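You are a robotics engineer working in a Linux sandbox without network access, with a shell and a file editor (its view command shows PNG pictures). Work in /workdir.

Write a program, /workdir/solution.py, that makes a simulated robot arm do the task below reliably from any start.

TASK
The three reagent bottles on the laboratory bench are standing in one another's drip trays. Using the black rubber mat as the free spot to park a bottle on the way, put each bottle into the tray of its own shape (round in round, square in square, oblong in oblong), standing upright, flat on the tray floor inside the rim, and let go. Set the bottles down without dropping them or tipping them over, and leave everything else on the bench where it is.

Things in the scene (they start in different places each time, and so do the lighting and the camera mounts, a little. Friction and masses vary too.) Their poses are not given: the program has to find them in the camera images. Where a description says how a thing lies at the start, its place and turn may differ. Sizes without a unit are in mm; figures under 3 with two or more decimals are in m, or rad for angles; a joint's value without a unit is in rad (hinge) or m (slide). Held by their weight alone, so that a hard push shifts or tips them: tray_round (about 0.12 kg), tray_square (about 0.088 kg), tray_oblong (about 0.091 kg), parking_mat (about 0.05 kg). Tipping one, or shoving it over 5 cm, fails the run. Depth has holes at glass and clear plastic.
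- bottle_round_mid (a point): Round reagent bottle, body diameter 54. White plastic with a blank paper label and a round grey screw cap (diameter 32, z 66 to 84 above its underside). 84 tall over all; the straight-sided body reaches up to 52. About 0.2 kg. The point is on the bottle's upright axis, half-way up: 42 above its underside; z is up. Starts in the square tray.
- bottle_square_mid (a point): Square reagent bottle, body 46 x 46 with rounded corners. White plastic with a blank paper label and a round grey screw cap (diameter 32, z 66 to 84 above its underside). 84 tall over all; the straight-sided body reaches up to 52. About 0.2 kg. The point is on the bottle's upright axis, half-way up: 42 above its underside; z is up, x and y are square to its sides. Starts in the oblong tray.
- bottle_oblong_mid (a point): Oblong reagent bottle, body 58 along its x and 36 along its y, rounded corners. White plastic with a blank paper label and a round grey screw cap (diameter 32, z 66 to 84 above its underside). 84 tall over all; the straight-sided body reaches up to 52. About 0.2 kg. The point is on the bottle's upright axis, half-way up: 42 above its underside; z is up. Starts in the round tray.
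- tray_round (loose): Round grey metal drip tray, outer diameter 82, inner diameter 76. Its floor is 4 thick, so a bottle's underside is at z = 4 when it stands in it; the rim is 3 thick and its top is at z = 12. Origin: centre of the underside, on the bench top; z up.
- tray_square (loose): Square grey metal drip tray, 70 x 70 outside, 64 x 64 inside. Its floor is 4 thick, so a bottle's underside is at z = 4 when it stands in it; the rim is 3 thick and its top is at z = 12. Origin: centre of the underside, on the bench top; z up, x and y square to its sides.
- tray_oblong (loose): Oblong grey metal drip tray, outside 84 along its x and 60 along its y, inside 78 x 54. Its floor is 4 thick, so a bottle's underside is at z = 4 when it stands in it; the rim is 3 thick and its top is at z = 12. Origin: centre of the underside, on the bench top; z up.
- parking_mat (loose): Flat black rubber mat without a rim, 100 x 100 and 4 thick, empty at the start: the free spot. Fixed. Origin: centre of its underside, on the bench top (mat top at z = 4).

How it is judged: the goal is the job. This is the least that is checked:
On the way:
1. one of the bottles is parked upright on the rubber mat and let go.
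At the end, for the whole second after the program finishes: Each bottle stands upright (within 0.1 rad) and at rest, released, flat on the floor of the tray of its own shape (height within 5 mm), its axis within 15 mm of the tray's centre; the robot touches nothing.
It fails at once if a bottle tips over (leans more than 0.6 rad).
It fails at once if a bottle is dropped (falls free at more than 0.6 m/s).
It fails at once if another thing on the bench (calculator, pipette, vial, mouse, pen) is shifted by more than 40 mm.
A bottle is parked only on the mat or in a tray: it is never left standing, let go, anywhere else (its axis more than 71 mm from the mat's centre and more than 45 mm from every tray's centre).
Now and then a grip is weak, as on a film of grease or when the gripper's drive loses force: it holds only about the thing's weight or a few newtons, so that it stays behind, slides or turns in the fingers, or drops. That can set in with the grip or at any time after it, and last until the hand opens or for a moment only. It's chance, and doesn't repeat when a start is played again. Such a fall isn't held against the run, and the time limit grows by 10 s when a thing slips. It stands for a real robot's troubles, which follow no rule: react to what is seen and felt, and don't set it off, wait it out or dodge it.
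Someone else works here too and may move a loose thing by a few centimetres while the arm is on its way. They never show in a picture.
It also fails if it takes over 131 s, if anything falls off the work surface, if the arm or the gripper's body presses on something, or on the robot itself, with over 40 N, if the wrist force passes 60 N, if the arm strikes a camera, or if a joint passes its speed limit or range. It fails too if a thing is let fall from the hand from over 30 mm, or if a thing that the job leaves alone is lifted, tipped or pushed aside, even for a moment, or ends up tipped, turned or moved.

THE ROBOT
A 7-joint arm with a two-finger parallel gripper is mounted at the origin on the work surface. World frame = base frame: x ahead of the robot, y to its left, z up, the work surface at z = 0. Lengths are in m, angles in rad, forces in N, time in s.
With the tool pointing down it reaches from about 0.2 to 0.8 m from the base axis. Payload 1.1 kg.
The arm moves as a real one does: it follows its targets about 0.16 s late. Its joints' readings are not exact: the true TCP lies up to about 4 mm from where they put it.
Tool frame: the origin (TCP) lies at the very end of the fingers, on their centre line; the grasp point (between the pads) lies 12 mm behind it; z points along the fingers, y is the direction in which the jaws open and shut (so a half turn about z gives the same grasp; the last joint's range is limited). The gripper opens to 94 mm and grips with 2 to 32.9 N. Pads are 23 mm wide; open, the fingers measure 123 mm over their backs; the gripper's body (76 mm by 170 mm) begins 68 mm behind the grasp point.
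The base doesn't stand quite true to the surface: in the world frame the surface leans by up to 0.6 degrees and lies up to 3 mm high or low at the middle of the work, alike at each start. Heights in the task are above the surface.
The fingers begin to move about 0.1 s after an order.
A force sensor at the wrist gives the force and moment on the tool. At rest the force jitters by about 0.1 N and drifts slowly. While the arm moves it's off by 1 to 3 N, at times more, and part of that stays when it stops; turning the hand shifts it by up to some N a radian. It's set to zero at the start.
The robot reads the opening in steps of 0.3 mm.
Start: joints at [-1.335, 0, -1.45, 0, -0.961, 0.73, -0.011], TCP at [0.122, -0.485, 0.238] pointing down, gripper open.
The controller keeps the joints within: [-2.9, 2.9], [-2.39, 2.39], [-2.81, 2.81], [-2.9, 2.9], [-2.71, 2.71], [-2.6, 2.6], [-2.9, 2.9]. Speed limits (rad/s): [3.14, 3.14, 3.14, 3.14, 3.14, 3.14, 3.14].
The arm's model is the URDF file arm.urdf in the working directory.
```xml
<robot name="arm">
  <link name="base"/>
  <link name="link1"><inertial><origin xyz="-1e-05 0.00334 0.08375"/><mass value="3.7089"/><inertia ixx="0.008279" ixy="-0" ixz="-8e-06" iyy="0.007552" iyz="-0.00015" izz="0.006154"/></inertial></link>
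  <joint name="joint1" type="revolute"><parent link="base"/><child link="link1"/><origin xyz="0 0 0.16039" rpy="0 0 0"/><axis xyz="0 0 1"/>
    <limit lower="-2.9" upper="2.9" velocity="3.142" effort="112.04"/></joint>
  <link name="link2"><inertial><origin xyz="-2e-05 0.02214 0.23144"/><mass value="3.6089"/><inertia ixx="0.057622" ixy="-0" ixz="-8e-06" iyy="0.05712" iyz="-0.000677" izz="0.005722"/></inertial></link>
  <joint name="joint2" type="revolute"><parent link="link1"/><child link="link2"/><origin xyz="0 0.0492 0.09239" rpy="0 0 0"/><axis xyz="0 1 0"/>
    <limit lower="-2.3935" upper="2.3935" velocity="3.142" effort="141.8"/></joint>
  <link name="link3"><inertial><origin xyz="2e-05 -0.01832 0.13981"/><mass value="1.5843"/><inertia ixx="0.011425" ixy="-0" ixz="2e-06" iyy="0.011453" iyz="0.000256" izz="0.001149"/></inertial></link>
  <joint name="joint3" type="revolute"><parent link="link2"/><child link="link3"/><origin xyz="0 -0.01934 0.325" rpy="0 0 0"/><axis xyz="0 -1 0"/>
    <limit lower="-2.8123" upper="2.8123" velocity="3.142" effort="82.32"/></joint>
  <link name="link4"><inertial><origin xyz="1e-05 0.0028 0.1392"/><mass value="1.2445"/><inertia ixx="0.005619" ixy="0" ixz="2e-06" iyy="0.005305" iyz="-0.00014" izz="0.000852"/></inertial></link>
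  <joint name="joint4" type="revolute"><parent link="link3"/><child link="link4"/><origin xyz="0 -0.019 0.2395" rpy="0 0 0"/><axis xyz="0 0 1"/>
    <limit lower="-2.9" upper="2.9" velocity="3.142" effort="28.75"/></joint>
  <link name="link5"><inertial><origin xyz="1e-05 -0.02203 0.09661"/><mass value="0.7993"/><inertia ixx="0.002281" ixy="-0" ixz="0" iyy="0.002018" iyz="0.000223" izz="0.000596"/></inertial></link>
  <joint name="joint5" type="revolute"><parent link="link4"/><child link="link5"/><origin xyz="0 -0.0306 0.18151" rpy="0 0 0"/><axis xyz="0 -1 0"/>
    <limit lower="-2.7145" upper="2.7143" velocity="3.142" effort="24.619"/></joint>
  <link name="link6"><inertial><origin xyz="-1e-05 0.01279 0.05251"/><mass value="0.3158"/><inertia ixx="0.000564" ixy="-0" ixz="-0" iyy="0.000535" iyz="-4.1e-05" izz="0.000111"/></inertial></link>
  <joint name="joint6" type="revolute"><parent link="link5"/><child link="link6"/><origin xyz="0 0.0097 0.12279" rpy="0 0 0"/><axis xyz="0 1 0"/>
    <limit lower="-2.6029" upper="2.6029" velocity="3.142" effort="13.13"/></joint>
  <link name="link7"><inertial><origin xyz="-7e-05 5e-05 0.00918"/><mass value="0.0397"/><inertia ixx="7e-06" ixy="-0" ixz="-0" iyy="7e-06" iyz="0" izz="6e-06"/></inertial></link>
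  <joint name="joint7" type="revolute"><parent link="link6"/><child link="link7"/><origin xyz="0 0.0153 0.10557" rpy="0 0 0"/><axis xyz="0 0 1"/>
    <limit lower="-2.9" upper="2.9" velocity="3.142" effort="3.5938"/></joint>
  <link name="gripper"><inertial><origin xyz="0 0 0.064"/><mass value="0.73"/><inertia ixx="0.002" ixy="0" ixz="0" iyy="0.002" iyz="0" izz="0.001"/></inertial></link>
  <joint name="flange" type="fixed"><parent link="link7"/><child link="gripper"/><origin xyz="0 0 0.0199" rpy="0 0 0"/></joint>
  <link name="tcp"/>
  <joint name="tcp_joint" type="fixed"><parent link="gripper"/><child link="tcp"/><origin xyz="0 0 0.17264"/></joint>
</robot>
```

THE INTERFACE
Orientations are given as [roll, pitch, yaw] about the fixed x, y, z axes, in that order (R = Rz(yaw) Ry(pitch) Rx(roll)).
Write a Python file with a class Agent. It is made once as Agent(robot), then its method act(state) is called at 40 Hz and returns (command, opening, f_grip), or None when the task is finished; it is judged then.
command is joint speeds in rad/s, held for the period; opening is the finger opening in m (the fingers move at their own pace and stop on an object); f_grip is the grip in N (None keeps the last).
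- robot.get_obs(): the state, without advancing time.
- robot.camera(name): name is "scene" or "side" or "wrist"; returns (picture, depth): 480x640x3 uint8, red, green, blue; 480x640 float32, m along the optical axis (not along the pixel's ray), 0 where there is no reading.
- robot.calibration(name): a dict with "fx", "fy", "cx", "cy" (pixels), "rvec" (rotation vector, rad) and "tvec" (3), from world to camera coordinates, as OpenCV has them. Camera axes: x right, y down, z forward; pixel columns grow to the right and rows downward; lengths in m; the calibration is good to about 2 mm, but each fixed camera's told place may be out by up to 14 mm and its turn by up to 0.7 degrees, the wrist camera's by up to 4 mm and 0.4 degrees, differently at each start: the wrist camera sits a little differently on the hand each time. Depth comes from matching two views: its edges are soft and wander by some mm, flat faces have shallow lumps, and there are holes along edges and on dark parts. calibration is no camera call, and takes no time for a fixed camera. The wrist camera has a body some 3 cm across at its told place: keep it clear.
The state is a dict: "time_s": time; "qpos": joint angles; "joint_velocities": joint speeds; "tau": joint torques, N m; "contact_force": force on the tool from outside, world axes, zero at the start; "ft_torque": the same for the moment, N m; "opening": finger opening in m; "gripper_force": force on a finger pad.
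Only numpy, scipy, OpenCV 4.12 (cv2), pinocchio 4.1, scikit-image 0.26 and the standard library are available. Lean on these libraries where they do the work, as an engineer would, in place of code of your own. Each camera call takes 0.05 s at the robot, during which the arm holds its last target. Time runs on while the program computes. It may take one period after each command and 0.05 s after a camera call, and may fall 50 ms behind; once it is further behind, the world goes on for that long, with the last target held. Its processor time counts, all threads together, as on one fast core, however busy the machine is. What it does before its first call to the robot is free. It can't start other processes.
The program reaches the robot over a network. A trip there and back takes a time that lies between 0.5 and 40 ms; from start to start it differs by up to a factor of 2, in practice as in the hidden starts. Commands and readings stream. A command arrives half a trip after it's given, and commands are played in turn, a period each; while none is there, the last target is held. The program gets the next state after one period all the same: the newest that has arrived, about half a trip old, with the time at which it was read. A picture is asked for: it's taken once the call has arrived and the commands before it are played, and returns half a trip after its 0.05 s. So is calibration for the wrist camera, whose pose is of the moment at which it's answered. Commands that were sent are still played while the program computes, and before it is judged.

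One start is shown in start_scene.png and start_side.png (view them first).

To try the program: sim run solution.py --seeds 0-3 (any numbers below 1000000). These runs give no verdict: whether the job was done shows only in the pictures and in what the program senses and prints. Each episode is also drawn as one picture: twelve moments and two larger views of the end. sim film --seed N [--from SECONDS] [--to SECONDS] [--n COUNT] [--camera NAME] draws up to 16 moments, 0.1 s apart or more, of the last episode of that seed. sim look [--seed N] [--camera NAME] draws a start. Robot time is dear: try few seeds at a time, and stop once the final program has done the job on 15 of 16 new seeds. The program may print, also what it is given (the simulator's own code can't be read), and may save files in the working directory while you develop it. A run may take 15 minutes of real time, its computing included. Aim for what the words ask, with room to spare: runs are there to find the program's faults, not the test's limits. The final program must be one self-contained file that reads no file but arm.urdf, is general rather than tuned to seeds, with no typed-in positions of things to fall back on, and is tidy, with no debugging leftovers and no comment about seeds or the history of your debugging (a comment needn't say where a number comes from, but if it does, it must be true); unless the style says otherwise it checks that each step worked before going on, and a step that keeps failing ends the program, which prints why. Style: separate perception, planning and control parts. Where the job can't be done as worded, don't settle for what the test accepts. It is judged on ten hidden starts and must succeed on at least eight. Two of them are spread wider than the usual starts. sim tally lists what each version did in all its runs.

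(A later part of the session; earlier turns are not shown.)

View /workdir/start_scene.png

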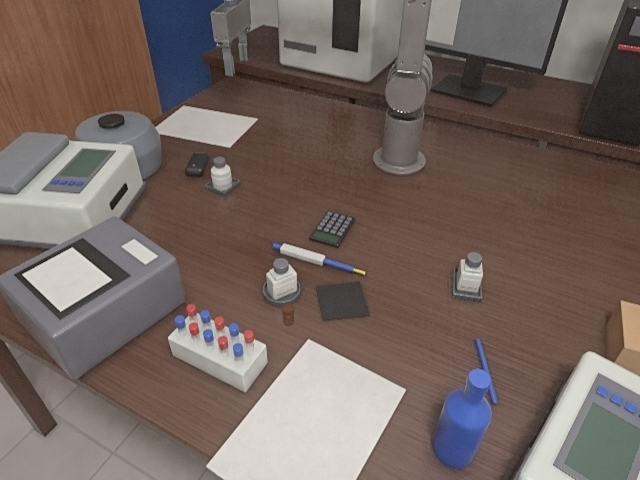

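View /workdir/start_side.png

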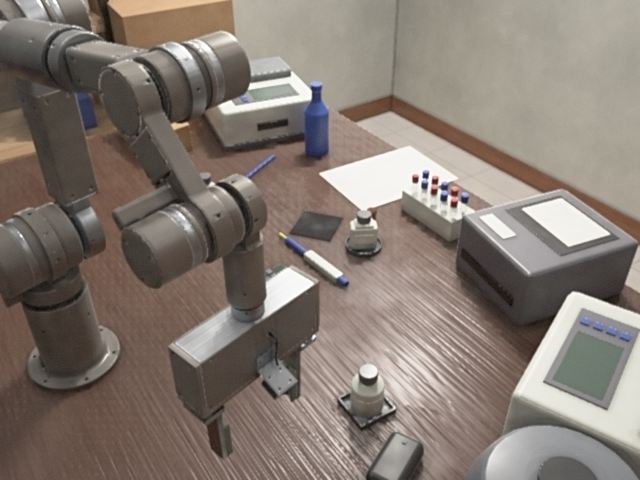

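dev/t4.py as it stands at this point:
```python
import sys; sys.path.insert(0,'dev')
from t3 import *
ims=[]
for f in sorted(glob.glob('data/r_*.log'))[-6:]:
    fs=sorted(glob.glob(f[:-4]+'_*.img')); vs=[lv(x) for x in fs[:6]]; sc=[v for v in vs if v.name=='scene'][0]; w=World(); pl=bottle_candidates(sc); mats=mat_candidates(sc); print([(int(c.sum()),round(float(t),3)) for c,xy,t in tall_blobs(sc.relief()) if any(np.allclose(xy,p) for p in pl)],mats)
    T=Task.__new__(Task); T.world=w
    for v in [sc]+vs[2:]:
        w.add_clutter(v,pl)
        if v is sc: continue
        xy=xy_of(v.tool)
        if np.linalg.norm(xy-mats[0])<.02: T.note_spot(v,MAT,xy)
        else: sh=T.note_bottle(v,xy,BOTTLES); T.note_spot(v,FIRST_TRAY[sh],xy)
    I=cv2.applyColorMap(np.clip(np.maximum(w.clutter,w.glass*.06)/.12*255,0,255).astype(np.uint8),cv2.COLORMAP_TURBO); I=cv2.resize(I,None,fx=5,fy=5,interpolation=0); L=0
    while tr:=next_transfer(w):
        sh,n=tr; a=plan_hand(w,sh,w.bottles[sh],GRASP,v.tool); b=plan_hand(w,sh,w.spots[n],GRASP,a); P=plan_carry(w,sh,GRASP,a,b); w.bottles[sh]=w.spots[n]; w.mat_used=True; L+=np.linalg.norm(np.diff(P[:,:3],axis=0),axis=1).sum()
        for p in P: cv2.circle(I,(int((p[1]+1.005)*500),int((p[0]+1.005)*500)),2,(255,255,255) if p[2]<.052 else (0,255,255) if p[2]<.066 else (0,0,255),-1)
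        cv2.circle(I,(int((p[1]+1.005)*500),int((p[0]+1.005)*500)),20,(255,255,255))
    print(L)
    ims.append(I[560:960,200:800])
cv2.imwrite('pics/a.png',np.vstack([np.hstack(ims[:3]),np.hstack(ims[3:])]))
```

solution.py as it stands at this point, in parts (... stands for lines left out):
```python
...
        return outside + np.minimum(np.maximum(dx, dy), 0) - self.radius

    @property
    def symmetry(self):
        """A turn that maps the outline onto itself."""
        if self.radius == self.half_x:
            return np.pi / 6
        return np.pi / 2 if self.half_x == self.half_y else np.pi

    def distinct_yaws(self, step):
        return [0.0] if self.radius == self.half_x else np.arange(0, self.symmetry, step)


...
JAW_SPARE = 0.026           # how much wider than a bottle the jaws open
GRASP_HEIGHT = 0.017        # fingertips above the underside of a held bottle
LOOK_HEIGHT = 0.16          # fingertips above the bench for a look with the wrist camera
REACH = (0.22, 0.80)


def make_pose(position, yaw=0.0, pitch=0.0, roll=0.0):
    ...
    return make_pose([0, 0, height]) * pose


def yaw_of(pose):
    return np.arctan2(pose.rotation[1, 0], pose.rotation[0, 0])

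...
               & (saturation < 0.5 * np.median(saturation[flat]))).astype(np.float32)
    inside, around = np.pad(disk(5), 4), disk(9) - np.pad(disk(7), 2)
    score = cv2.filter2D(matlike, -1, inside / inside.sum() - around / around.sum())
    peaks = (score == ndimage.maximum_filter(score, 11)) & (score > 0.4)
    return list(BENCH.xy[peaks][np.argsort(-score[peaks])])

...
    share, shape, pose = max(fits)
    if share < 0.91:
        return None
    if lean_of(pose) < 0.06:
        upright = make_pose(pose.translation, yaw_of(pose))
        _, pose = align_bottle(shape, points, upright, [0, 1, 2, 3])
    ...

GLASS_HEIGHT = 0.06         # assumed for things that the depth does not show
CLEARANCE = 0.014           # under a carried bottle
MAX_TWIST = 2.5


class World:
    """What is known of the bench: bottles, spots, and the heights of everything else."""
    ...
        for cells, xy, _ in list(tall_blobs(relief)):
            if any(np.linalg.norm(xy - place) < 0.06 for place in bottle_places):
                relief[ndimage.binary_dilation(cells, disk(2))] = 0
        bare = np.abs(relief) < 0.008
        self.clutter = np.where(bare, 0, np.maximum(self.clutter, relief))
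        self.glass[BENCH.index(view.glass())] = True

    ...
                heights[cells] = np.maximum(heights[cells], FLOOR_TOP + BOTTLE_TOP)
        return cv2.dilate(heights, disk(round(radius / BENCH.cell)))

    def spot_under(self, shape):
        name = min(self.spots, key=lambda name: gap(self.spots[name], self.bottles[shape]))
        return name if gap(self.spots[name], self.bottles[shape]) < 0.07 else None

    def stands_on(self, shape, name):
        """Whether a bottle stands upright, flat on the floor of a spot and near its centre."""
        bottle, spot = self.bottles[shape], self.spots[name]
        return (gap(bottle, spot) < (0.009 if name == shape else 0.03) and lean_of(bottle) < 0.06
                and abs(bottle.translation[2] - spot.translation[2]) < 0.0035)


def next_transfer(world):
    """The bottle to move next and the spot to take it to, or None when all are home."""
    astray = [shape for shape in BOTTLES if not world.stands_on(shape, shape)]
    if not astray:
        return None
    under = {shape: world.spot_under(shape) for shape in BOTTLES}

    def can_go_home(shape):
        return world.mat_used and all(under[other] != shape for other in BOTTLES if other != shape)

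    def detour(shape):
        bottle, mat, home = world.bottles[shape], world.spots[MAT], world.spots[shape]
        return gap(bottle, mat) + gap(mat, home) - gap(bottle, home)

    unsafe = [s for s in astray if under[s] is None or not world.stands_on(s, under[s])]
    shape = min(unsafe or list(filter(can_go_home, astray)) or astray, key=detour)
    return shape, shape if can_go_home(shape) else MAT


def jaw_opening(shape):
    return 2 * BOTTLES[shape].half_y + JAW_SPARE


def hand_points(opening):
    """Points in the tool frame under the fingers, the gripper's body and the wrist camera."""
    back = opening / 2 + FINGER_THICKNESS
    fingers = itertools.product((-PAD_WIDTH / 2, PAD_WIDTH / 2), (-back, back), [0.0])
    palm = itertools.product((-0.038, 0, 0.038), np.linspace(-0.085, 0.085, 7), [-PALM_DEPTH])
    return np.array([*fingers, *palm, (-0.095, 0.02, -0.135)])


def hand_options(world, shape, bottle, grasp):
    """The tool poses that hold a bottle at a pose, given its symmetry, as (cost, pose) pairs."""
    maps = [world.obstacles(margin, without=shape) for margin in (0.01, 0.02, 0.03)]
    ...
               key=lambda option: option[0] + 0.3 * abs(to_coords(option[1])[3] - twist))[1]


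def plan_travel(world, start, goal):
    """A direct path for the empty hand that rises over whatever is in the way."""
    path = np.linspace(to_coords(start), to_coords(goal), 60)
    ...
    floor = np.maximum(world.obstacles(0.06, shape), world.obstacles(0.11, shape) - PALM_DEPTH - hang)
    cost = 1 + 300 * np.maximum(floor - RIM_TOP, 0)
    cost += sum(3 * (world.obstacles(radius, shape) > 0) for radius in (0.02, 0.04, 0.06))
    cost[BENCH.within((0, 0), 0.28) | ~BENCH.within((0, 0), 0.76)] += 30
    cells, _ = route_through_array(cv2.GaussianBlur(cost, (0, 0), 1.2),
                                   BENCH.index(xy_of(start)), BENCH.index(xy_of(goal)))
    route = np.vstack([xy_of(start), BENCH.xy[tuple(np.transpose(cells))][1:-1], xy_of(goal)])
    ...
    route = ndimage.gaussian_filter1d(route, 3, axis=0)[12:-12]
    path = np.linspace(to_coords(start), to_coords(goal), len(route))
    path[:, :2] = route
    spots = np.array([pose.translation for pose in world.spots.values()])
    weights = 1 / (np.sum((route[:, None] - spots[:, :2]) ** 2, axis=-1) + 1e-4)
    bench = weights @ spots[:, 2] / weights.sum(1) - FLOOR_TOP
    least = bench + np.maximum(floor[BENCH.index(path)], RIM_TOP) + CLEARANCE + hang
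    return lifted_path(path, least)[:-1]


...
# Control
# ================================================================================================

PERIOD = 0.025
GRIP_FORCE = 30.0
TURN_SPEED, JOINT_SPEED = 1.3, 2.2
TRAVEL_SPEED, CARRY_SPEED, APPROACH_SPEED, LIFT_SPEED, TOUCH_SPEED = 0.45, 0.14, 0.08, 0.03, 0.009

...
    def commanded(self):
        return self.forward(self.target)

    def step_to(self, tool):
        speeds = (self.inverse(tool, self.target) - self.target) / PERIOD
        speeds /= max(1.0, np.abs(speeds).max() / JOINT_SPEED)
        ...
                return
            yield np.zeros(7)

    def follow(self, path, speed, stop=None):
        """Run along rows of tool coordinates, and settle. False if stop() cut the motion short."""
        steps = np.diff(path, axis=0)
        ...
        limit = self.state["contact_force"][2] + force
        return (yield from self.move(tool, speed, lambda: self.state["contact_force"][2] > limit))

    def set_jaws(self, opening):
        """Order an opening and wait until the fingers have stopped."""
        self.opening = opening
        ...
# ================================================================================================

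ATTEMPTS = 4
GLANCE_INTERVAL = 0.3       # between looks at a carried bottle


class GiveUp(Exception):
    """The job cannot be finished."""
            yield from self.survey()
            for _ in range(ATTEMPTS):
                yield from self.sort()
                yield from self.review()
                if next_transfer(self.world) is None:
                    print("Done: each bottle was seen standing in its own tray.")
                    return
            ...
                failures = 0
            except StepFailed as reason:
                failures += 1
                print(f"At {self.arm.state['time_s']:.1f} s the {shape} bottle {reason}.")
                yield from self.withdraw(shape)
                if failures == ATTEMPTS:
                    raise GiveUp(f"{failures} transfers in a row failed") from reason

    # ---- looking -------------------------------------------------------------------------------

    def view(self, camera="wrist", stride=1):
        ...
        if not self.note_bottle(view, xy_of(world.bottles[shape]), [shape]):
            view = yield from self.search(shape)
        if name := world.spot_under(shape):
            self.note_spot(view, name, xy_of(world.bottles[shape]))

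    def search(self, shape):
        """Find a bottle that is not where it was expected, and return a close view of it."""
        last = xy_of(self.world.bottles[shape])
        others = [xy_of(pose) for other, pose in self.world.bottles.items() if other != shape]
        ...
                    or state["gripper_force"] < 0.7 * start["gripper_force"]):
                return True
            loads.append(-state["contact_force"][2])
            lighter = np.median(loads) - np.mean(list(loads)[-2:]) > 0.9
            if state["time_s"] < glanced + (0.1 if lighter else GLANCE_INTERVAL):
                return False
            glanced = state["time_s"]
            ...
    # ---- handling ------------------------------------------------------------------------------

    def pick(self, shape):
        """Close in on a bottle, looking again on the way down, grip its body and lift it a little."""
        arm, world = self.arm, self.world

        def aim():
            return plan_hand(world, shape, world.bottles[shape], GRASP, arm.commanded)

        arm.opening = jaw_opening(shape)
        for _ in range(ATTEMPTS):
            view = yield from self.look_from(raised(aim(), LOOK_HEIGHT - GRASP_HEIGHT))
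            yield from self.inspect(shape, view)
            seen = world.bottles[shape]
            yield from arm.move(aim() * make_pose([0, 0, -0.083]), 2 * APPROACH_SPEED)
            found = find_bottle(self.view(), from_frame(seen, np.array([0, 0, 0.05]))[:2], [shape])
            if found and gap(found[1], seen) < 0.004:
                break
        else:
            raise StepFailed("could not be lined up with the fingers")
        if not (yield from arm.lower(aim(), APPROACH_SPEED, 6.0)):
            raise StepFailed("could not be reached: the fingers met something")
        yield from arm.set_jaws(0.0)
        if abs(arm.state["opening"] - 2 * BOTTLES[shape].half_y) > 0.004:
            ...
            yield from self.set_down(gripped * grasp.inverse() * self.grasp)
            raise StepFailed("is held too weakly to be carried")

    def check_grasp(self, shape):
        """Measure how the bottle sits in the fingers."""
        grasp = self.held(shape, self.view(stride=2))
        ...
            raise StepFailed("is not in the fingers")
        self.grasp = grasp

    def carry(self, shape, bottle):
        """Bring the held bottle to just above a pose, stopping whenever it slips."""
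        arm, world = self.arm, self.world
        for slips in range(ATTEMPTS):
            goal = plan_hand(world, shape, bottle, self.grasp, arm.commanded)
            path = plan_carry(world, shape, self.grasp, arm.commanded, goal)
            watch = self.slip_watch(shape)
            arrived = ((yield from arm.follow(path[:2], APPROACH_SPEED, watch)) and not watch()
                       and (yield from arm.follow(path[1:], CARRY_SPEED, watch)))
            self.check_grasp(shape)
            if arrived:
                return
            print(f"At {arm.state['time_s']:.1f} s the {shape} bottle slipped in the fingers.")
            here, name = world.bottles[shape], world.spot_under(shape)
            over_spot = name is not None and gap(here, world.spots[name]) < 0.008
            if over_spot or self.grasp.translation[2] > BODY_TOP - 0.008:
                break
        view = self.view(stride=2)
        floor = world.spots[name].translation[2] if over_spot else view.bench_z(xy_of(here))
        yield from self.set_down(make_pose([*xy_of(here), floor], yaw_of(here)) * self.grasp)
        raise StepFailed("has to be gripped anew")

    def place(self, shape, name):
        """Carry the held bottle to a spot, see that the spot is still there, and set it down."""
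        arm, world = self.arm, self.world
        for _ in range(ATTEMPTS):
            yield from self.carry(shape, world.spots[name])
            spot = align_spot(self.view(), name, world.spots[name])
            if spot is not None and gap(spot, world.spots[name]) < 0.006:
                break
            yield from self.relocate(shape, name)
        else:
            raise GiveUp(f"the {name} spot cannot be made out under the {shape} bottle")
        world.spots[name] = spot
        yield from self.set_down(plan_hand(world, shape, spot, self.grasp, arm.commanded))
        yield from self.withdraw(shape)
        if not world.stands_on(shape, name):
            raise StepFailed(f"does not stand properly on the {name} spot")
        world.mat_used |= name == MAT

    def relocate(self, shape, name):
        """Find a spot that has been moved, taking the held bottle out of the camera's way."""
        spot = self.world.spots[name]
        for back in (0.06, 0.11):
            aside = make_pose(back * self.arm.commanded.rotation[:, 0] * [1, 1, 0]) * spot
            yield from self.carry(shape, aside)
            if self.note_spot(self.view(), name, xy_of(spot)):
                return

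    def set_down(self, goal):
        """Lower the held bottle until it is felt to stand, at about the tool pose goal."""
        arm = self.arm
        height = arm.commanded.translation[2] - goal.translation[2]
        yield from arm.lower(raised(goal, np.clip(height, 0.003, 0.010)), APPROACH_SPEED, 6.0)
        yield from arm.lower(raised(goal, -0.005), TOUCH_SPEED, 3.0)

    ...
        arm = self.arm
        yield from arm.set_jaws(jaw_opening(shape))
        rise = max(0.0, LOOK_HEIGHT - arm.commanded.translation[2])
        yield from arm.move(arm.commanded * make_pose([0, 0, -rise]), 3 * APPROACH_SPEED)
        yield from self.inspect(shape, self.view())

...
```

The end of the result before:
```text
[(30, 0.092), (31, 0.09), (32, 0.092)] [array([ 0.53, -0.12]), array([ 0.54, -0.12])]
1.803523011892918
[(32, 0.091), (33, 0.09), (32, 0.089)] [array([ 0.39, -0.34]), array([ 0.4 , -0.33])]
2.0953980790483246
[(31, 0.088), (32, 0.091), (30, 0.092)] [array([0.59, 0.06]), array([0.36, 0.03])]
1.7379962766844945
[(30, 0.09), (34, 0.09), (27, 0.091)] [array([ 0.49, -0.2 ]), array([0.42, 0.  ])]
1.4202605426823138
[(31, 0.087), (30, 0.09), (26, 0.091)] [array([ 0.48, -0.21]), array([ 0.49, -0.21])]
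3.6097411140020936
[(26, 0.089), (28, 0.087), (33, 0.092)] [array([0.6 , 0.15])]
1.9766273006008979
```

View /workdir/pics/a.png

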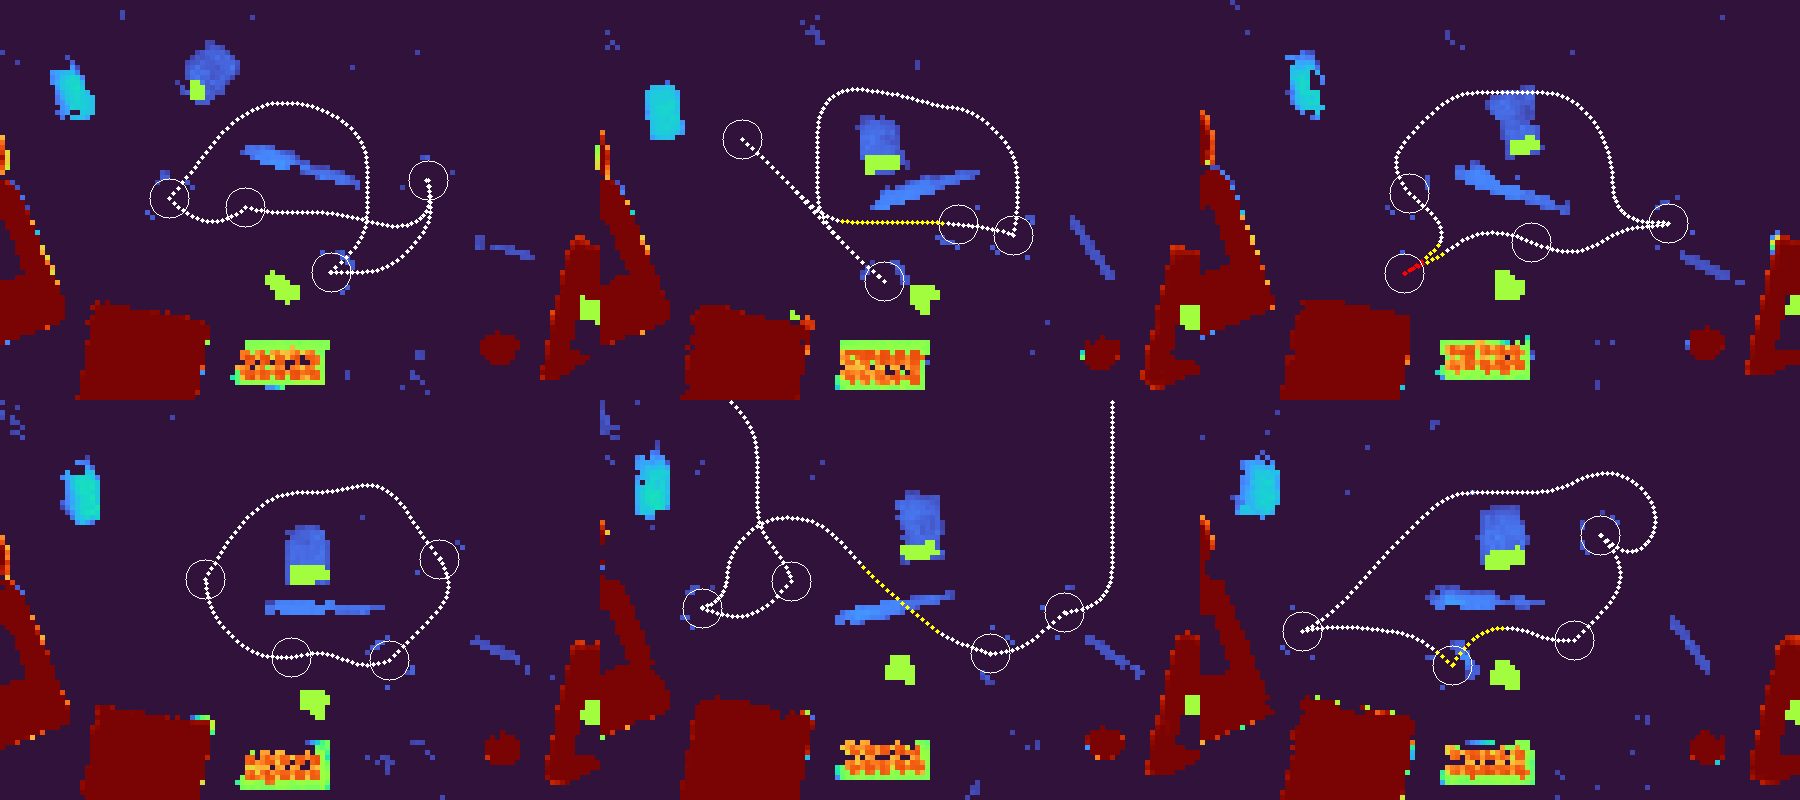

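```bash
cd /workdir; python3 - <<'E'
s=open('solution.py').read()
def rep(a,b):
    global s
    assert s.count(a)==1,(s.count(a),a); s=s.replace(a,b)
def between(a,b,t):
    global s
    i=s.index(a); j=s.index(b,i); s=s[:i]+t+s[j:]
rep("bare = np.abs(relief) < 0.008\n        self.clutter = np.where(bare, 0, np.maximum(self.clutter, relief))",
    "bare = ndimage.binary_erosion(np.abs(relief) < 0.008)\n        self.clutter = np.where(bare, 0, np.maximum(self.clutter, relief * (relief > 0.008)))")
rep('''    cost[BENCH.within((0, 0), 0.28) | ~BENCH.within((0, 0), 0.76)] += 30
''','''    cost[~HANDY] += 100
''')
rep("MAX_TWIST = 2.5\n","MAX_TWIST = 2.5\nHANDY = BENCH.within((0, 0), 0.78) & ~BENCH.within((0, 0), 0.24) & (BENCH.xy[..., 0] > 0.03)\n")
rep('''    peaks = (score == ndimage''','''    score = cv2.GaussianBlur(score, (0, 0), 0.7)
    peaks = (score == ndimage''')
between("def next_transfer","def jaw_opening",'''def next_transfer(world):
    """The bottle to move next and the spot to take it to, or None if there is nothing to do.

    A bottle that stands badly comes first, then one that can go home, then the least detour."""
    options = []
    for shape, bottle in world.bottles.items():
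        name = shape if world.mat_used and world.is_free(shape, shape) else MAT
        if world.is_free(name, shape) and not world.stands_on(shape, name):
            settled = any(world.stands_on(shape, other) for other in SPOTS)
            spot, home = world.spots[name], world.spots[shape]
            detour = gap(bottle, spot) + gap(spot, home) - gap(bottle, home)
            options.append((settled, name == MAT, detour, shape, name))
    return min(options)[3:] if options else None


def nearest_footing(world, shape):
    """The nearest pose in which a held bottle would stand flat, a spot rather than the bench."""
    bottle = world.bottles[shape]
    clear = HANDY & (world.obstacles(0.04, shape) == 0)
    for name in BOTTLES:
        clear &= ~BENCH.within(xy_of(world.spots[name]), 0.08)
    xy = xy_of(bottle)
    if not clear[BENCH.index(xy)]:
        xy = BENCH.xy[clear][np.linalg.norm(BENCH.xy[clear] - xy, axis=1).argmin()]
    for name, spot in world.spots.items():
        if world.is_free(name, shape) and gap(bottle, spot) < np.hypot(*(xy - xy_of(bottle))):
            return make_pose(spot.translation, yaw_of(bottle))
    return make_pose([*xy, world.bench_z(xy[None])[0]], yaw_of(bottle))


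''')
rep('''    def stands_on(self''','''    def is_free(self, name, shape):
        """Whether no bottle but the given one takes up a spot."""
        return all(self.spot_under(other) != name for other in self.bottles if other != shape)

    def stands_on(self''')
rep('''    def spot_under(self''','''    def bench_z(self, places):
        """The bench's height at rows of x, y, interpolated between the spots."""
        spots = np.array([pose.translation for pose in self.spots.values()])
        weights = 1 / (np.sum((places[:, None] - spots[:, :2]) ** 2, axis=-1) + 1e-4)
        return weights @ spots[:, 2] / weights.sum(1) - FLOOR_TOP

    def spot_under(self''')
between("    spots = np.array([pose.translation for pose in world","    return lifted_path(path, least)",
"    least = world.bench_z(route) + np.maximum(floor[BENCH.index(path)], RIM_TOP) + CLEARANCE + hang\n")
between("    def follow(self","    def set_jaws",'''    def follow(self, path, speed, stop=None, recoil=False):
        """Run along rows of tool coordinates, and settle. False if stop() cut the motion short.

        With recoil, a stop also takes back the steps that the lagging arm has yet to make."""
        steps = np.diff(path, axis=0)
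        times = np.r_[0, np.cumsum(np.hypot(np.linalg.norm(steps[:, :3], axis=1) / speed,
                                            np.linalg.norm(steps[:, 3:], axis=1) / TURN_SPEED))]
        ramp = np.hanning(round((0.2 + 0.9 * speed) / PERIOD))[1:-1]
        progress = np.cumsum(np.convolve(np.ones(int(times[-1] / PERIOD) + 1), ramp))
        recent = deque([self.commanded], maxlen=round(LAG / PERIOD))
        for time in times[-1] * progress / progress[-1]:
            if stop and stop():
                if recoil:
                    yield self.step_to(recent[0])
                yield from self.settle()
                return False
            recent.append(from_coords([np.interp(time, times, column) for column in path.T]))
            yield self.step_to(recent[-1])
        yield from self.settle()
        return True

    def move(self, tool, speed, stop=None, recoil=False):
        path = np.array([to_coords(self.commanded), to_coords(tool)])
        return (yield from self.follow(path, speed, stop, recoil))

    def lower(self, tool, speed, force):
        """Move down to a pose. False if the tool was pushed back with the given force before."""
        limit = self.state["contact_force"][2] + force
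        return (yield from self.move(tool, speed, lambda: self.state["contact_force"][2] > limit,
                                     recoil=speed > TOUCH_SPEED))

''')
rep("PERIOD = 0.025\n","PERIOD = 0.025\nLAG = 0.2                   # from a command to the reading that shows its effect\n")
rep('''    def step_to(self''','''    @property
    def grip_is_weak(self):
        return self.state["gripper_force"] < 0.7 * GRIP_FORCE

    def step_to(self''')
rep('''GLANCE_INTERVAL = 0.3       # between looks at a carried bottle
''','''GLANCE_INTERVAL = 0.3       # between looks at a carried bottle
REVIEW_DEADLINE = 122.0     # later than this there is no time for a last round of looks
''')
rep('''                yield from self.review()
                if next_transfer(self.world) is None:''','''                if self.arm.state["time_s"] < REVIEW_DEADLINE:
                    yield from self.review()
                if all(self.world.stands_on(shape, shape) for shape in BOTTLES):''')
rep('''                print(f"At {self.arm.state['time_s']:.1f} s the {shape} bottle {reason}.")
''','''                self.report(shape, reason)
''')
rep('''    # ---- looking ---''','''    def report(self, shape, trouble):
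        print(f"At {self.arm.state['time_s']:.1f} s the {shape} bottle {trouble}.")

    # ---- looking ---''')
rep('''            self.note_spot(view, name, xy_of(world.bottles[shape]))

''','''            self.note_spot(view, name, xy_of(world.bottles[shape]))
        world.mat_used |= world.stands_on(shape, MAT)

''')
rep('''            lighter = np.median(loads) - np.mean(list(loads)[-2:]) > 0.9
            if state["time_s"] < glanced + (0.1 if lighter else GLANCE_INTERVAL):''','''            relief = np.median(loads) - np.mean(list(loads)[-2:])
            if relief > 6.0:
                return True
            if state["time_s"] < glanced + (0.1 if relief > 0.9 else GLANCE_INTERVAL):'''.replace('relief','lighter'))
between("        if not (yield from arm.lower(aim()","    def check_grasp",'''        yield from self.grip(shape, aim())

    def grip(self, shape, tool):
        """Close the hand at a pose and lift a little. If the grip is weak, open and grip anew."""
        arm = self.arm
        for _ in range(ATTEMPTS):
            if not (yield from arm.lower(tool, APPROACH_SPEED, 6.0)):
                raise StepFailed("could not be reached: the fingers met something")
            yield from arm.set_jaws(0.0)
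            if abs(arm.state["opening"] - 2 * BOTTLES[shape].half_y) > 0.004:
                raise StepFailed("is not squarely between the fingers")
            self.grasp = GRASP
            self.check_grasp(shape)
            gripped, grasp = arm.commanded, self.grasp
            yield from arm.move(raised(gripped, 0.012), LIFT_SPEED)
            self.check_grasp(shape)
            if not (has_slipped(grasp, self.grasp) or arm.grip_is_weak):
                return
            self.report(shape, "is held too weakly to be carried")
            yield from self.set_down(gripped * grasp.inverse() * self.grasp)
            tool = yield from self.loosen(shape)
        raise StepFailed("cannot be gripped firmly")

    def loosen(self, shape):
        """Open the fingers around a standing bottle, and return the pose for a fresh grip."""
        yield from self.arm.set_jaws(jaw_opening(shape))
        self.check_grasp(shape)
        bottle = self.world.bottles[shape]
        if lean_of(bottle) > UPRIGHT:
            raise StepFailed("does not stand upright")
        return make_pose(bottle.translation, yaw_of(bottle)) * GRASP

''')
between("    def carry(self","    def relocate",'''    def carry(self, shape, bottle):
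        """Bring the held bottle to just above a pose. After a slip, go on with the grasp as it
        now is if the fingers still bear the bottle, or else with a new one."""
        arm, world = self.arm, self.world
        for _ in range(3 * ATTEMPTS):
            goal = plan_hand(world, shape, bottle, self.grasp, arm.commanded)
            path = plan_carry(world, shape, self.grasp, arm.commanded, goal)
            watch, before = self.slip_watch(shape), self.grasp
            arrived = ((yield from arm.follow(path[:2], APPROACH_SPEED, watch)) and not watch()
                       and (yield from arm.follow(path[1:], CARRY_SPEED, watch)))
            self.check_grasp(shape)
            if arrived:
                return
            hang = self.grasp.translation[2]
            slide = hang - before.translation[2]
            self.report(shape, f"is not held steadily, and has slid {1000 * slide:.0f} mm")
            if hang > BODY_TOP - 0.008 or (arm.grip_is_weak and slide > CLEARANCE - 0.003):
                yield from self.regrip(shape)
        raise GiveUp(f"the {shape} bottle keeps slipping")

    def regrip(self, shape):
        """Stand a bottle that is sliding out of the hand on something flat, and grip it anew."""
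        arm = self.arm
        footing = nearest_footing(self.world, shape)
        height = self.world.bottles[shape].translation[2] - footing.translation[2]
        yield from arm.lower(raised(footing, max(height, 0.003)) * self.grasp, LIFT_SPEED, 6.0)
        self.check_grasp(shape)
        yield from self.set_down(footing * self.grasp)
        yield from self.grip(shape, (yield from self.loosen(shape)))

    def place(self, shape, name):
        """Carry the held bottle to a spot, see that the spot is still there, and set it down."""
        arm, world = self.arm, self.world
        for _ in range(ATTEMPTS):
            yield from self.carry(shape, world.spots[name])
            spot = align_spot(self.view(), name, world.spots[name])
            if spot is None or gap(spot, world.spots[name]) > 0.008:
                yield from self.relocate(shape, name)
                continue
            world.spots[name] = spot
            yield from self.set_down(plan_hand(world, shape, spot, self.grasp, arm.commanded))
            self.check_grasp(shape)
            if world.bottles[shape].translation[2] < spot.translation[2] + 0.004:
                break
            self.report(shape, "has stopped short of the floor")
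        else:
            raise GiveUp(f"the {shape} bottle cannot be brought down on the {name} spot")
        yield from self.withdraw(shape)
        if not world.stands_on(shape, name):
            raise StepFailed(f"does not stand properly on the {name} spot")

''')
rep("np.clip(height, 0.003, 0.010)), APPROACH_SPEED, 6.0)","np.clip(height, 0.003, 0.010)), LIFT_SPEED, 6.0)")
rep("if lean_of(pose) < 0.06:","if lean_of(pose) < UPRIGHT:"); rep("lean_of(bottle) < 0.06\n","lean_of(bottle) < UPRIGHT\n")
rep("REACH = (0.22, 0.80)\n","UPRIGHT = 0.06              # a measured lean below this counts as none\nREACH = (0.22, 0.80)\n")
rep("looking again on the way down, grip its body and lift it a little.","looking again on the way down, and grip its body.")
# hand choice: keep the present one of the symmetric options when only refining a pose
between("def hand_options","def plan_travel",'''def hand_options(shape, bottle, grasp):
    """The tool poses that hold a bottle at a pose, given its symmetry."""
    step = BOTTLES[shape].symmetry
    return [bottle * make_pose([0, 0, 0], turn) * grasp
            for turn in np.arange(0, 2 * np.pi - step / 2, step)]


def nearest_hand(shape, bottle, grasp, tool):
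    """The way to hold a bottle at a pose that turns the hand least."""
    turn = yaw_of(bottle.inverse() * tool * grasp.inverse())
    if not BOTTLES[shape].is_round:
        turn = BOTTLES[shape].symmetry * round(turn / BOTTLES[shape].symmetry)
    return bottle * make_pose([0, 0, 0], turn) * grasp


def plan_hand(world, shape, bottle, grasp, tool):
    """The best way to hold a bottle at a pose: clear of other things, with little turning."""
    maps = [world.obstacles(margin, without=shape) for margin in (0.01, 0.02, 0.03)]
    hand, twist_now = hand_points(jaw_opening(shape)), to_coords(tool)[3]

    def cost(option):
        twist, points = to_coords(option)[3], from_frame(option, hand)
        crowding = sum(np.any(m[BENCH.index(points)] > points[:, 2] - 0.006) for m in maps)
        return abs(twist) > MAX_TWIST, crowding ** 2 + 0.2 * twist ** 2 + 0.3 * abs(twist - twist_now)

    return min(hand_options(shape, bottle, grasp), key=cost)


''')
rep("self.set_down(plan_hand(world, shape, spot, self.grasp, arm.commanded))","self.set_down(nearest_hand(shape, spot, self.grasp, arm.commanded))")
rep('''    @property
    def symmetry(self):
        """A turn that maps the outline onto itself."""
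        if self.radius == self.half_x:''','''    @property
    def is_round(self):
        return self.radius == self.half_x

    @property
    def symmetry(self):
        """A turn that maps the outline onto itself."""
        if self.is_round:''')
rep("[0.0] if self.radius == self.half_x else","[0.0] if self.is_round else")
between("        arm, world = self.arm, self.world\n\n        def aim","    def grip(self",'''        arm, world = self.arm, self.world
        arm.opening = jaw_opening(shape)
        for _ in range(ATTEMPTS):
            tool = plan_hand(world, shape, world.bottles[shape], GRASP, arm.commanded)
            view = yield from self.look_from(backed_off(tool, LOOK_HEIGHT - GRASP_HEIGHT))
            yield from self.inspect(shape, view)
            seen = world.bottles[shape]
            planned, tool = tool, nearest_hand(shape, seen, GRASP, tool)
            if gap(planned, tool) > 0.01:
                continue
            yield from arm.move(backed_off(tool, BOTTLE_TOP), 2 * APPROACH_SPEED)
            found = find_bottle(self.view(), xy_of(backed_off(tool, 0.03)), [shape])
            if found and gap(found[1], seen) < 0.004:
                yield from self.grip(shape, tool)
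                return
        raise StepFailed("could not be lined up with the fingers")

''')
rep("def yaw_of(pose):",'''def backed_off(tool, distance):
    return tool * make_pose([0, 0, -distance])


def yaw_of(pose):''')
rep("arm.commanded * make_pose([0, 0, -rise])","backed_off(arm.commanded, rise)")
open('solution.py','w').write(s)
E
python3 dev/t4.py
cat > dev/inject_tail.py <<'E'

# ---- fault injection: stale spot and bottle poses, and the fingers letting the bottle slide in mid-carry ----
_rng=np.random.default_rng(); _INJ={'t':None,'n':0}
_p=Task.place
def _pl(self,shape,name):
    _INJ['n']+=1
    if _INJ['n'] in (1,2):
        a=_rng.uniform(0,6.28); self.world.spots[name]=self.world.spots[name]*make_pose([.028*np.cos(a),.028*np.sin(a),0],.2); print('   INJECT stale spot')
    if _INJ['n'] in (3,4):
        _INJ['from']=self.arm.tool; _INJ['d']=.045 if _INJ['n']==4 else .11; _INJ['w']=self.arm.state['opening']
    return (yield from _p(self,shape,name))
Task.place=_pl
_Agent2=Agent
class Agent(_Agent2):
    def act(self,state):
        if _INJ.get('from') is not None and gap(self.arm.tool,_INJ['from'])>_INJ['d']-.02:
            _INJ['from']=None; _INJ['t']=state['time_s']; print(_t(),'   INJECT slide')
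        r=super().act(state)
        if r is not None and _INJ['t'] is not None:
            if r[1]>0: _INJ['t']=None
            else: r=(r[0],_INJ['w']+.002 if state['time_s']<_INJ['t']+.2 else 0.,2.)
        return r
E
cat solution.py dev/wrap_tail.py dev/inject_tail.py > dev/inj.py; sim run dev/inj.py --seeds 11-12
```

View /workdir/pics/a.png

```text
[(30, 0.092), (31, 0.09), (32, 0.092)] [array([ 0.53, -0.12])]
1.8115589066989481
[(32, 0.091), (33, 0.09), (32, 0.089)] [array([ 0.39, -0.34])]
2.3075512069393223
[(31, 0.088), (32, 0.091), (30, 0.092)] [array([0.59, 0.06]), array([0.36, 0.03])]
1.7694521271982053
[(30, 0.09), (34, 0.09), (27, 0.091)] [array([ 0.49, -0.2 ]), array([0.42, 0.  ])]
1.4410923045476258
[(31, 0.087), (30, 0.09), (26, 0.091)] [array([ 0.49, -0.21])]
2.447230853744749
[(26, 0.089), (28, 0.087), (33, 0.092)] [array([0.6 , 0.15])]
2.046830364613267
seed 11: ran (103.21 s, 2.02 s of it while the program computed)
  peaks (forces smoothed over 0.04 s; joint_speed as a share of its limit): {'wrist_N': 8.18, 'joint_speed': 0.33}
  printed:
    /workdir/data/r_1799214791152722600
      6.17 pick oblong
      8.60    seen oblong [ 652. -199.    5.] on round [ 1.5  0.3 -0.4] yaw 2.611 lean 0.000
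     11.64    grasp [ 0.1  0.  18.2] yaw 0.000 lean 0.001 0.0358 29.9
     12.49    grasp [ 0.  0. 18.] yaw 0.000 lean 0.002 0.0358 29.9
       INJECT stale spot
     12.49 place oblong mat
     16.91    grasp [-0.1 -0.  18.1] yaw 0.000 lean 0.006 0.0358 29.9
     16.91 relocate oblong mat
     18.65    grasp [ 0.1 -0.  18.1] yaw 0.000 lean 0.001 0.0358 29.9
     20.75    grasp [ 0.1 -0.  18.2] yaw 0.000 lean 0.003 0.0358 29.9
     23.36    grasp [ 0.1 -0.  18.1] yaw 0.000 lean 0.005 0.0358 29.9
     25.28    seen oblong [568.   2.   5.] on mat [ 0.2 -0.9 -0.1] yaw 0.000 lean 0.000
     25.28 pick round
     27.42    seen round [ 362. -383.    5.] on square [ 0.2 -0.3 -0.3] yaw -1.701 lean 0.000
     30.52    grasp [-0.4  0.  18.3] yaw 0.000 lean 0.008 0.0533 30.0
     31.38    grasp [-0.6  0.  18.2] yaw 0.000 lean 0.002 0.0533 30.0
       INJECT stale spot
     31.38 place round round
     36.38    grasp [-0.5  0.  18.1] yaw 0.000 lean 0.010 0.0533 30.0
     36.38 relocate round round
     38.12    grasp [-0.4  0.  18.3] yaw 0.000 lean 0.009 0.0533 30.0
     40.14    grasp [-0.6  0.  18.2] yaw 0.000 lean 0.005 0.0533 30.0
     43.48    grasp [-0.5  0.  18.3] yaw 0.000 lean 0.008 0.0533 30.0
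     45.35    seen round [ 651. -199.    5.] on round [ 1.1  1.2 -0.2] yaw 1.030 lean 0.000
     45.35 pick square
     47.27    seen square [533. 202.   6.] on oblong [-0.   0.6 -0.5] yaw -0.044 lean 0.000
     50.44    grasp [-0.9  0.  18. ] yaw 0.000 lean 0.006 0.0459 29.9
     51.29    grasp [-0.9 -0.  18.2] yaw 0.000 lean 0.006 0.0459 29.9
     51.29 place square square
     53.18    INJECT slide
     53.58    grasp [-23.2  -0.   46. ] yaw 0.000 lean 0.007 0.0459 2.0
    At 53.6 s the square bottle is not held steadily, and has slid 28 mm.
     54.34    grasp [-22.3  -0.   45.6] yaw 0.000 lean 0.146 0.0459 2.0
     56.57    grasp [-22.9  -0.   44.1] yaw 0.000 lean 0.158 0.0721 0.0
     58.17    grasp [-1.   0.  17.8] yaw 0.000 lean 0.009 0.0459 30.0
     59.05    grasp [-1.2  0.  17.8] yaw 0.000 lean 0.006 0.0459 30.0
     68.47    grasp [-1.2  0.  17.8] yaw 0.000 lean 0.006 0.0459 30.0
     71.12    grasp [-1.   0.  17.8] yaw 0.000 lean 0.011 0.0459 30.0
     73.06    seen square [ 363. -382.    5.] on square [-0.1 -0.3 -0.4] yaw -0.004 lean 0.000
     73.06 pick oblong
     75.78    seen oblong [568.   2.   5.] on mat [ 0.1 -1.4 -0.1] yaw 0.006 lean 0.000
     78.87    grasp [-0.7  0.  18.2] yaw 0.000 lean 0.009 0.0358 30.0
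     79.77    grasp [-0.7  0.  18.2] yaw 0.000 lean 0.005 0.0358 30.0
     79.77 place oblong oblong
     81.08    INJECT slide
     81.53    grasp [ 1.1 -0.  43.3] yaw 0.000 lean 0.002 0.0378 2.1
    At 81.5 s the oblong bottle is not held steadily, and has slid 25 mm.
     82.37    grasp [ 0.8 -0.  43.4] yaw 0.000 lean 0.006 0.0367 1.9
    At 84.0 s the oblong bottle is not in the fingers.
     85.52    seen oblong [548.  50.   5.] on mat [ 0.3 49.9 -0.4] yaw -0.064 lean 0.212
     85.52 pick oblong
     86.72    seen oblong [548.  50.   5.] on mat [ 0.5 50.3 -0.3] yaw -0.083 lean 0.194
     89.83    grasp [-1.2 -0.  18.2] yaw 0.000 lean 0.010 0.0361 29.8
     90.67    grasp [-1.3 -0.  18.3] yaw 0.000 lean 0.010 0.0361 29.8
     90.67 place oblong oblong
     93.40    grasp [-1.3 -0.  18.3] yaw 0.000 lean 0.012 0.0361 29.8
     96.08    grasp [-1.3 -0.  18.2] yaw 0.000 lean 0.014 0.0361 29.8
     97.98    seen oblong [534. 202.   6.] on oblong [ 0.9  0.4 -0.3] yaw -3.136 lean 0.000
     97.98 review
    100.07    seen round [ 651. -199.    5.] on round [ 1.3  0.6 -0.2] yaw -0.527 lean 0.000
    101.74    seen square [ 362. -384.    5.] on square [ 0.2 -1.2 -0.4] yaw -0.014 lean 0.000
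    Done: each bottle was seen standing in its own tray.
seed 12: ran (97.61 s, 1.72 s of it while the program computed)
  peaks (forces smoothed over 0.04 s; joint_speed as a share of its limit): {'wrist_N': 8.37, 'joint_speed': 0.31}
  printed:
    /workdir/data/r_1799214791107645218
      6.95 pick oblong
      9.22    seen oblong [699. -70.   7.] on round [-1.5 -0.1  0.2] yaw 0.147 lean 0.000
     12.25    grasp [ 0.2 -0.  17.8] yaw 0.000 lean 0.014 0.0358 30.0
     13.13    grasp [ 0.1  0.  17.7] yaw 0.000 lean 0.013 0.0358 30.0
       INJECT stale spot
     13.13 place oblong mat
     22.91    grasp [ 0.3 -0.  17.7] yaw 0.000 lean 0.016 0.0358 30.0
     22.91 relocate oblong mat
     24.65    grasp [ 0.3 -0.  17.7] yaw 0.000 lean 0.017 0.0358 30.0
     26.76    grasp [ 0.2 -0.  17.8] yaw 0.000 lean 0.014 0.0358 30.0
     29.31    grasp [ 0.3 -0.  17.8] yaw 0.000 lean 0.019 0.0358 30.0
     31.22    seen oblong [400. 345.  10.] on mat [ 0.1 -0.3  0.2] yaw -0.000 lean 0.000
     31.22 pick round
     33.56    seen round [ 545. -223.    8.] on square [ 1.7 -2.9 -0.2] yaw -0.178 lean 0.000
     36.67    grasp [-0.4  0.  17.7] yaw 0.000 lean 0.020 0.0533 30.0
     37.52    grasp [-0.4 -0.  17.6] yaw 0.000 lean 0.022 0.0533 30.0
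       INJECT stale spot
     37.52 place round round
     41.16    grasp [-0.3 -0.  17.5] yaw 0.000 lean 0.027 0.0533 30.0
     41.16 relocate round round
     43.23    grasp [-0.5  0.  17.6] yaw 0.000 lean 0.020 0.0533 30.0
     44.85    grasp [-0.3 -0.  17.7] yaw 0.000 lean 0.026 0.0533 30.0
     48.40    grasp [-0.2  0.  17.5] yaw 0.000 lean 0.050 0.0533 30.0
     50.23    seen round [700. -66.   7.] on round [ 0.8  0.8 -0.1] yaw 1.374 lean 0.000
     50.23 pick square
     51.76    seen square [511.  86.   8.] on oblong [ 0.4 -0.  -0.1] yaw -0.037 lean 0.000
     54.92    grasp [-0.8  0.  17.7] yaw 0.000 lean 0.014 0.0459 30.0
     55.77    grasp [-0.8  0.  17.6] yaw 0.000 lean 0.011 0.0459 30.0
     55.77 place square square
     57.67    INJECT slide
     58.09    grasp [-1.9 -0.  44.7] yaw 0.000 lean 0.016 0.0474 1.9
    At 58.1 s the square bottle is not held steadily, and has slid 27 mm.
     58.92    grasp [-1.8 -0.  44.7] yaw 0.000 lean 0.006 0.0471 1.9
     61.20    grasp [-0.9 -0.  41. ] yaw 0.000 lean 0.013 0.0718 0.0
     62.46    grasp [-0.4 -0.  17.6] yaw 0.000 lean 0.016 0.0462 29.7
     63.31    grasp [-0.6 -0.  17.4] yaw 0.000 lean 0.012 0.0462 29.7
     66.59    grasp [-0.6  0.  17.5] yaw 0.000 lean 0.016 0.0462 29.7
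     69.19    grasp [-0.5  0.  17.4] yaw 0.000 lean 0.020 0.0462 29.7
     70.97    seen square [ 543. -222.    7.] on square [-0.2 -0.7 -0.3] yaw -0.023 lean 0.000
     70.97 pick oblong
     73.52    seen oblong [400. 345.  10.] on mat [ 0.1 -0.2  0.2] yaw 0.034 lean 0.000
     76.62    grasp [-0.4  0.  17.7] yaw 0.000 lean 0.015 0.0361 29.8
     77.65    grasp [-0.4  0.  17.8] yaw 0.000 lean 0.015 0.0361 29.8
     77.65 place oblong oblong
     78.97    INJECT slide
     79.42    grasp [-5.4  0.  41.3] yaw 0.000 lean 0.133 0.0367 2.1
    At 79.4 s the oblong bottle is not held steadily, and has slid 23 mm.
     80.42    grasp [-2.6 -0.  39.3] yaw 0.000 lean 0.229 0.0364 2.0
     82.65    grasp [-3.8 -0.  37.8] yaw 0.000 lean 0.219 0.062 0.0
     84.20    grasp [-0.8  0.  17.8] yaw 0.000 lean 0.022 0.0358 29.9
     85.06    grasp [-0.7  0.  17.9] yaw 0.000 lean 0.023 0.0358 29.9
     88.62    grasp [-0.8  0.  17.9] yaw 0.000 lean 0.022 0.0358 29.9
     91.28    grasp [-0.6  0.  18.1] yaw 0.000 lean 0.029 0.0358 29.9
     93.17    seen oblong [512.  85.   9.] on oblong [ 0.8 -0.8  0.1] yaw -0.010 lean 0.000
     93.17 review
     94.72    seen round [700. -66.   7.] on round [ 1.  -0.6 -0.1] yaw -1.711 lean 0.000
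     96.14    seen square [ 542. -223.    8.] on square [-0.6 -0.4 -0.2] yaw -0.026 lean 0.000
    Done: each bottle was seen standing in its own tray.
seed 11 drawn, picture: /workdir/pics/film_16_11.png
seed 12 drawn, picture: /workdir/pics/film_16_12.png
2 run
```

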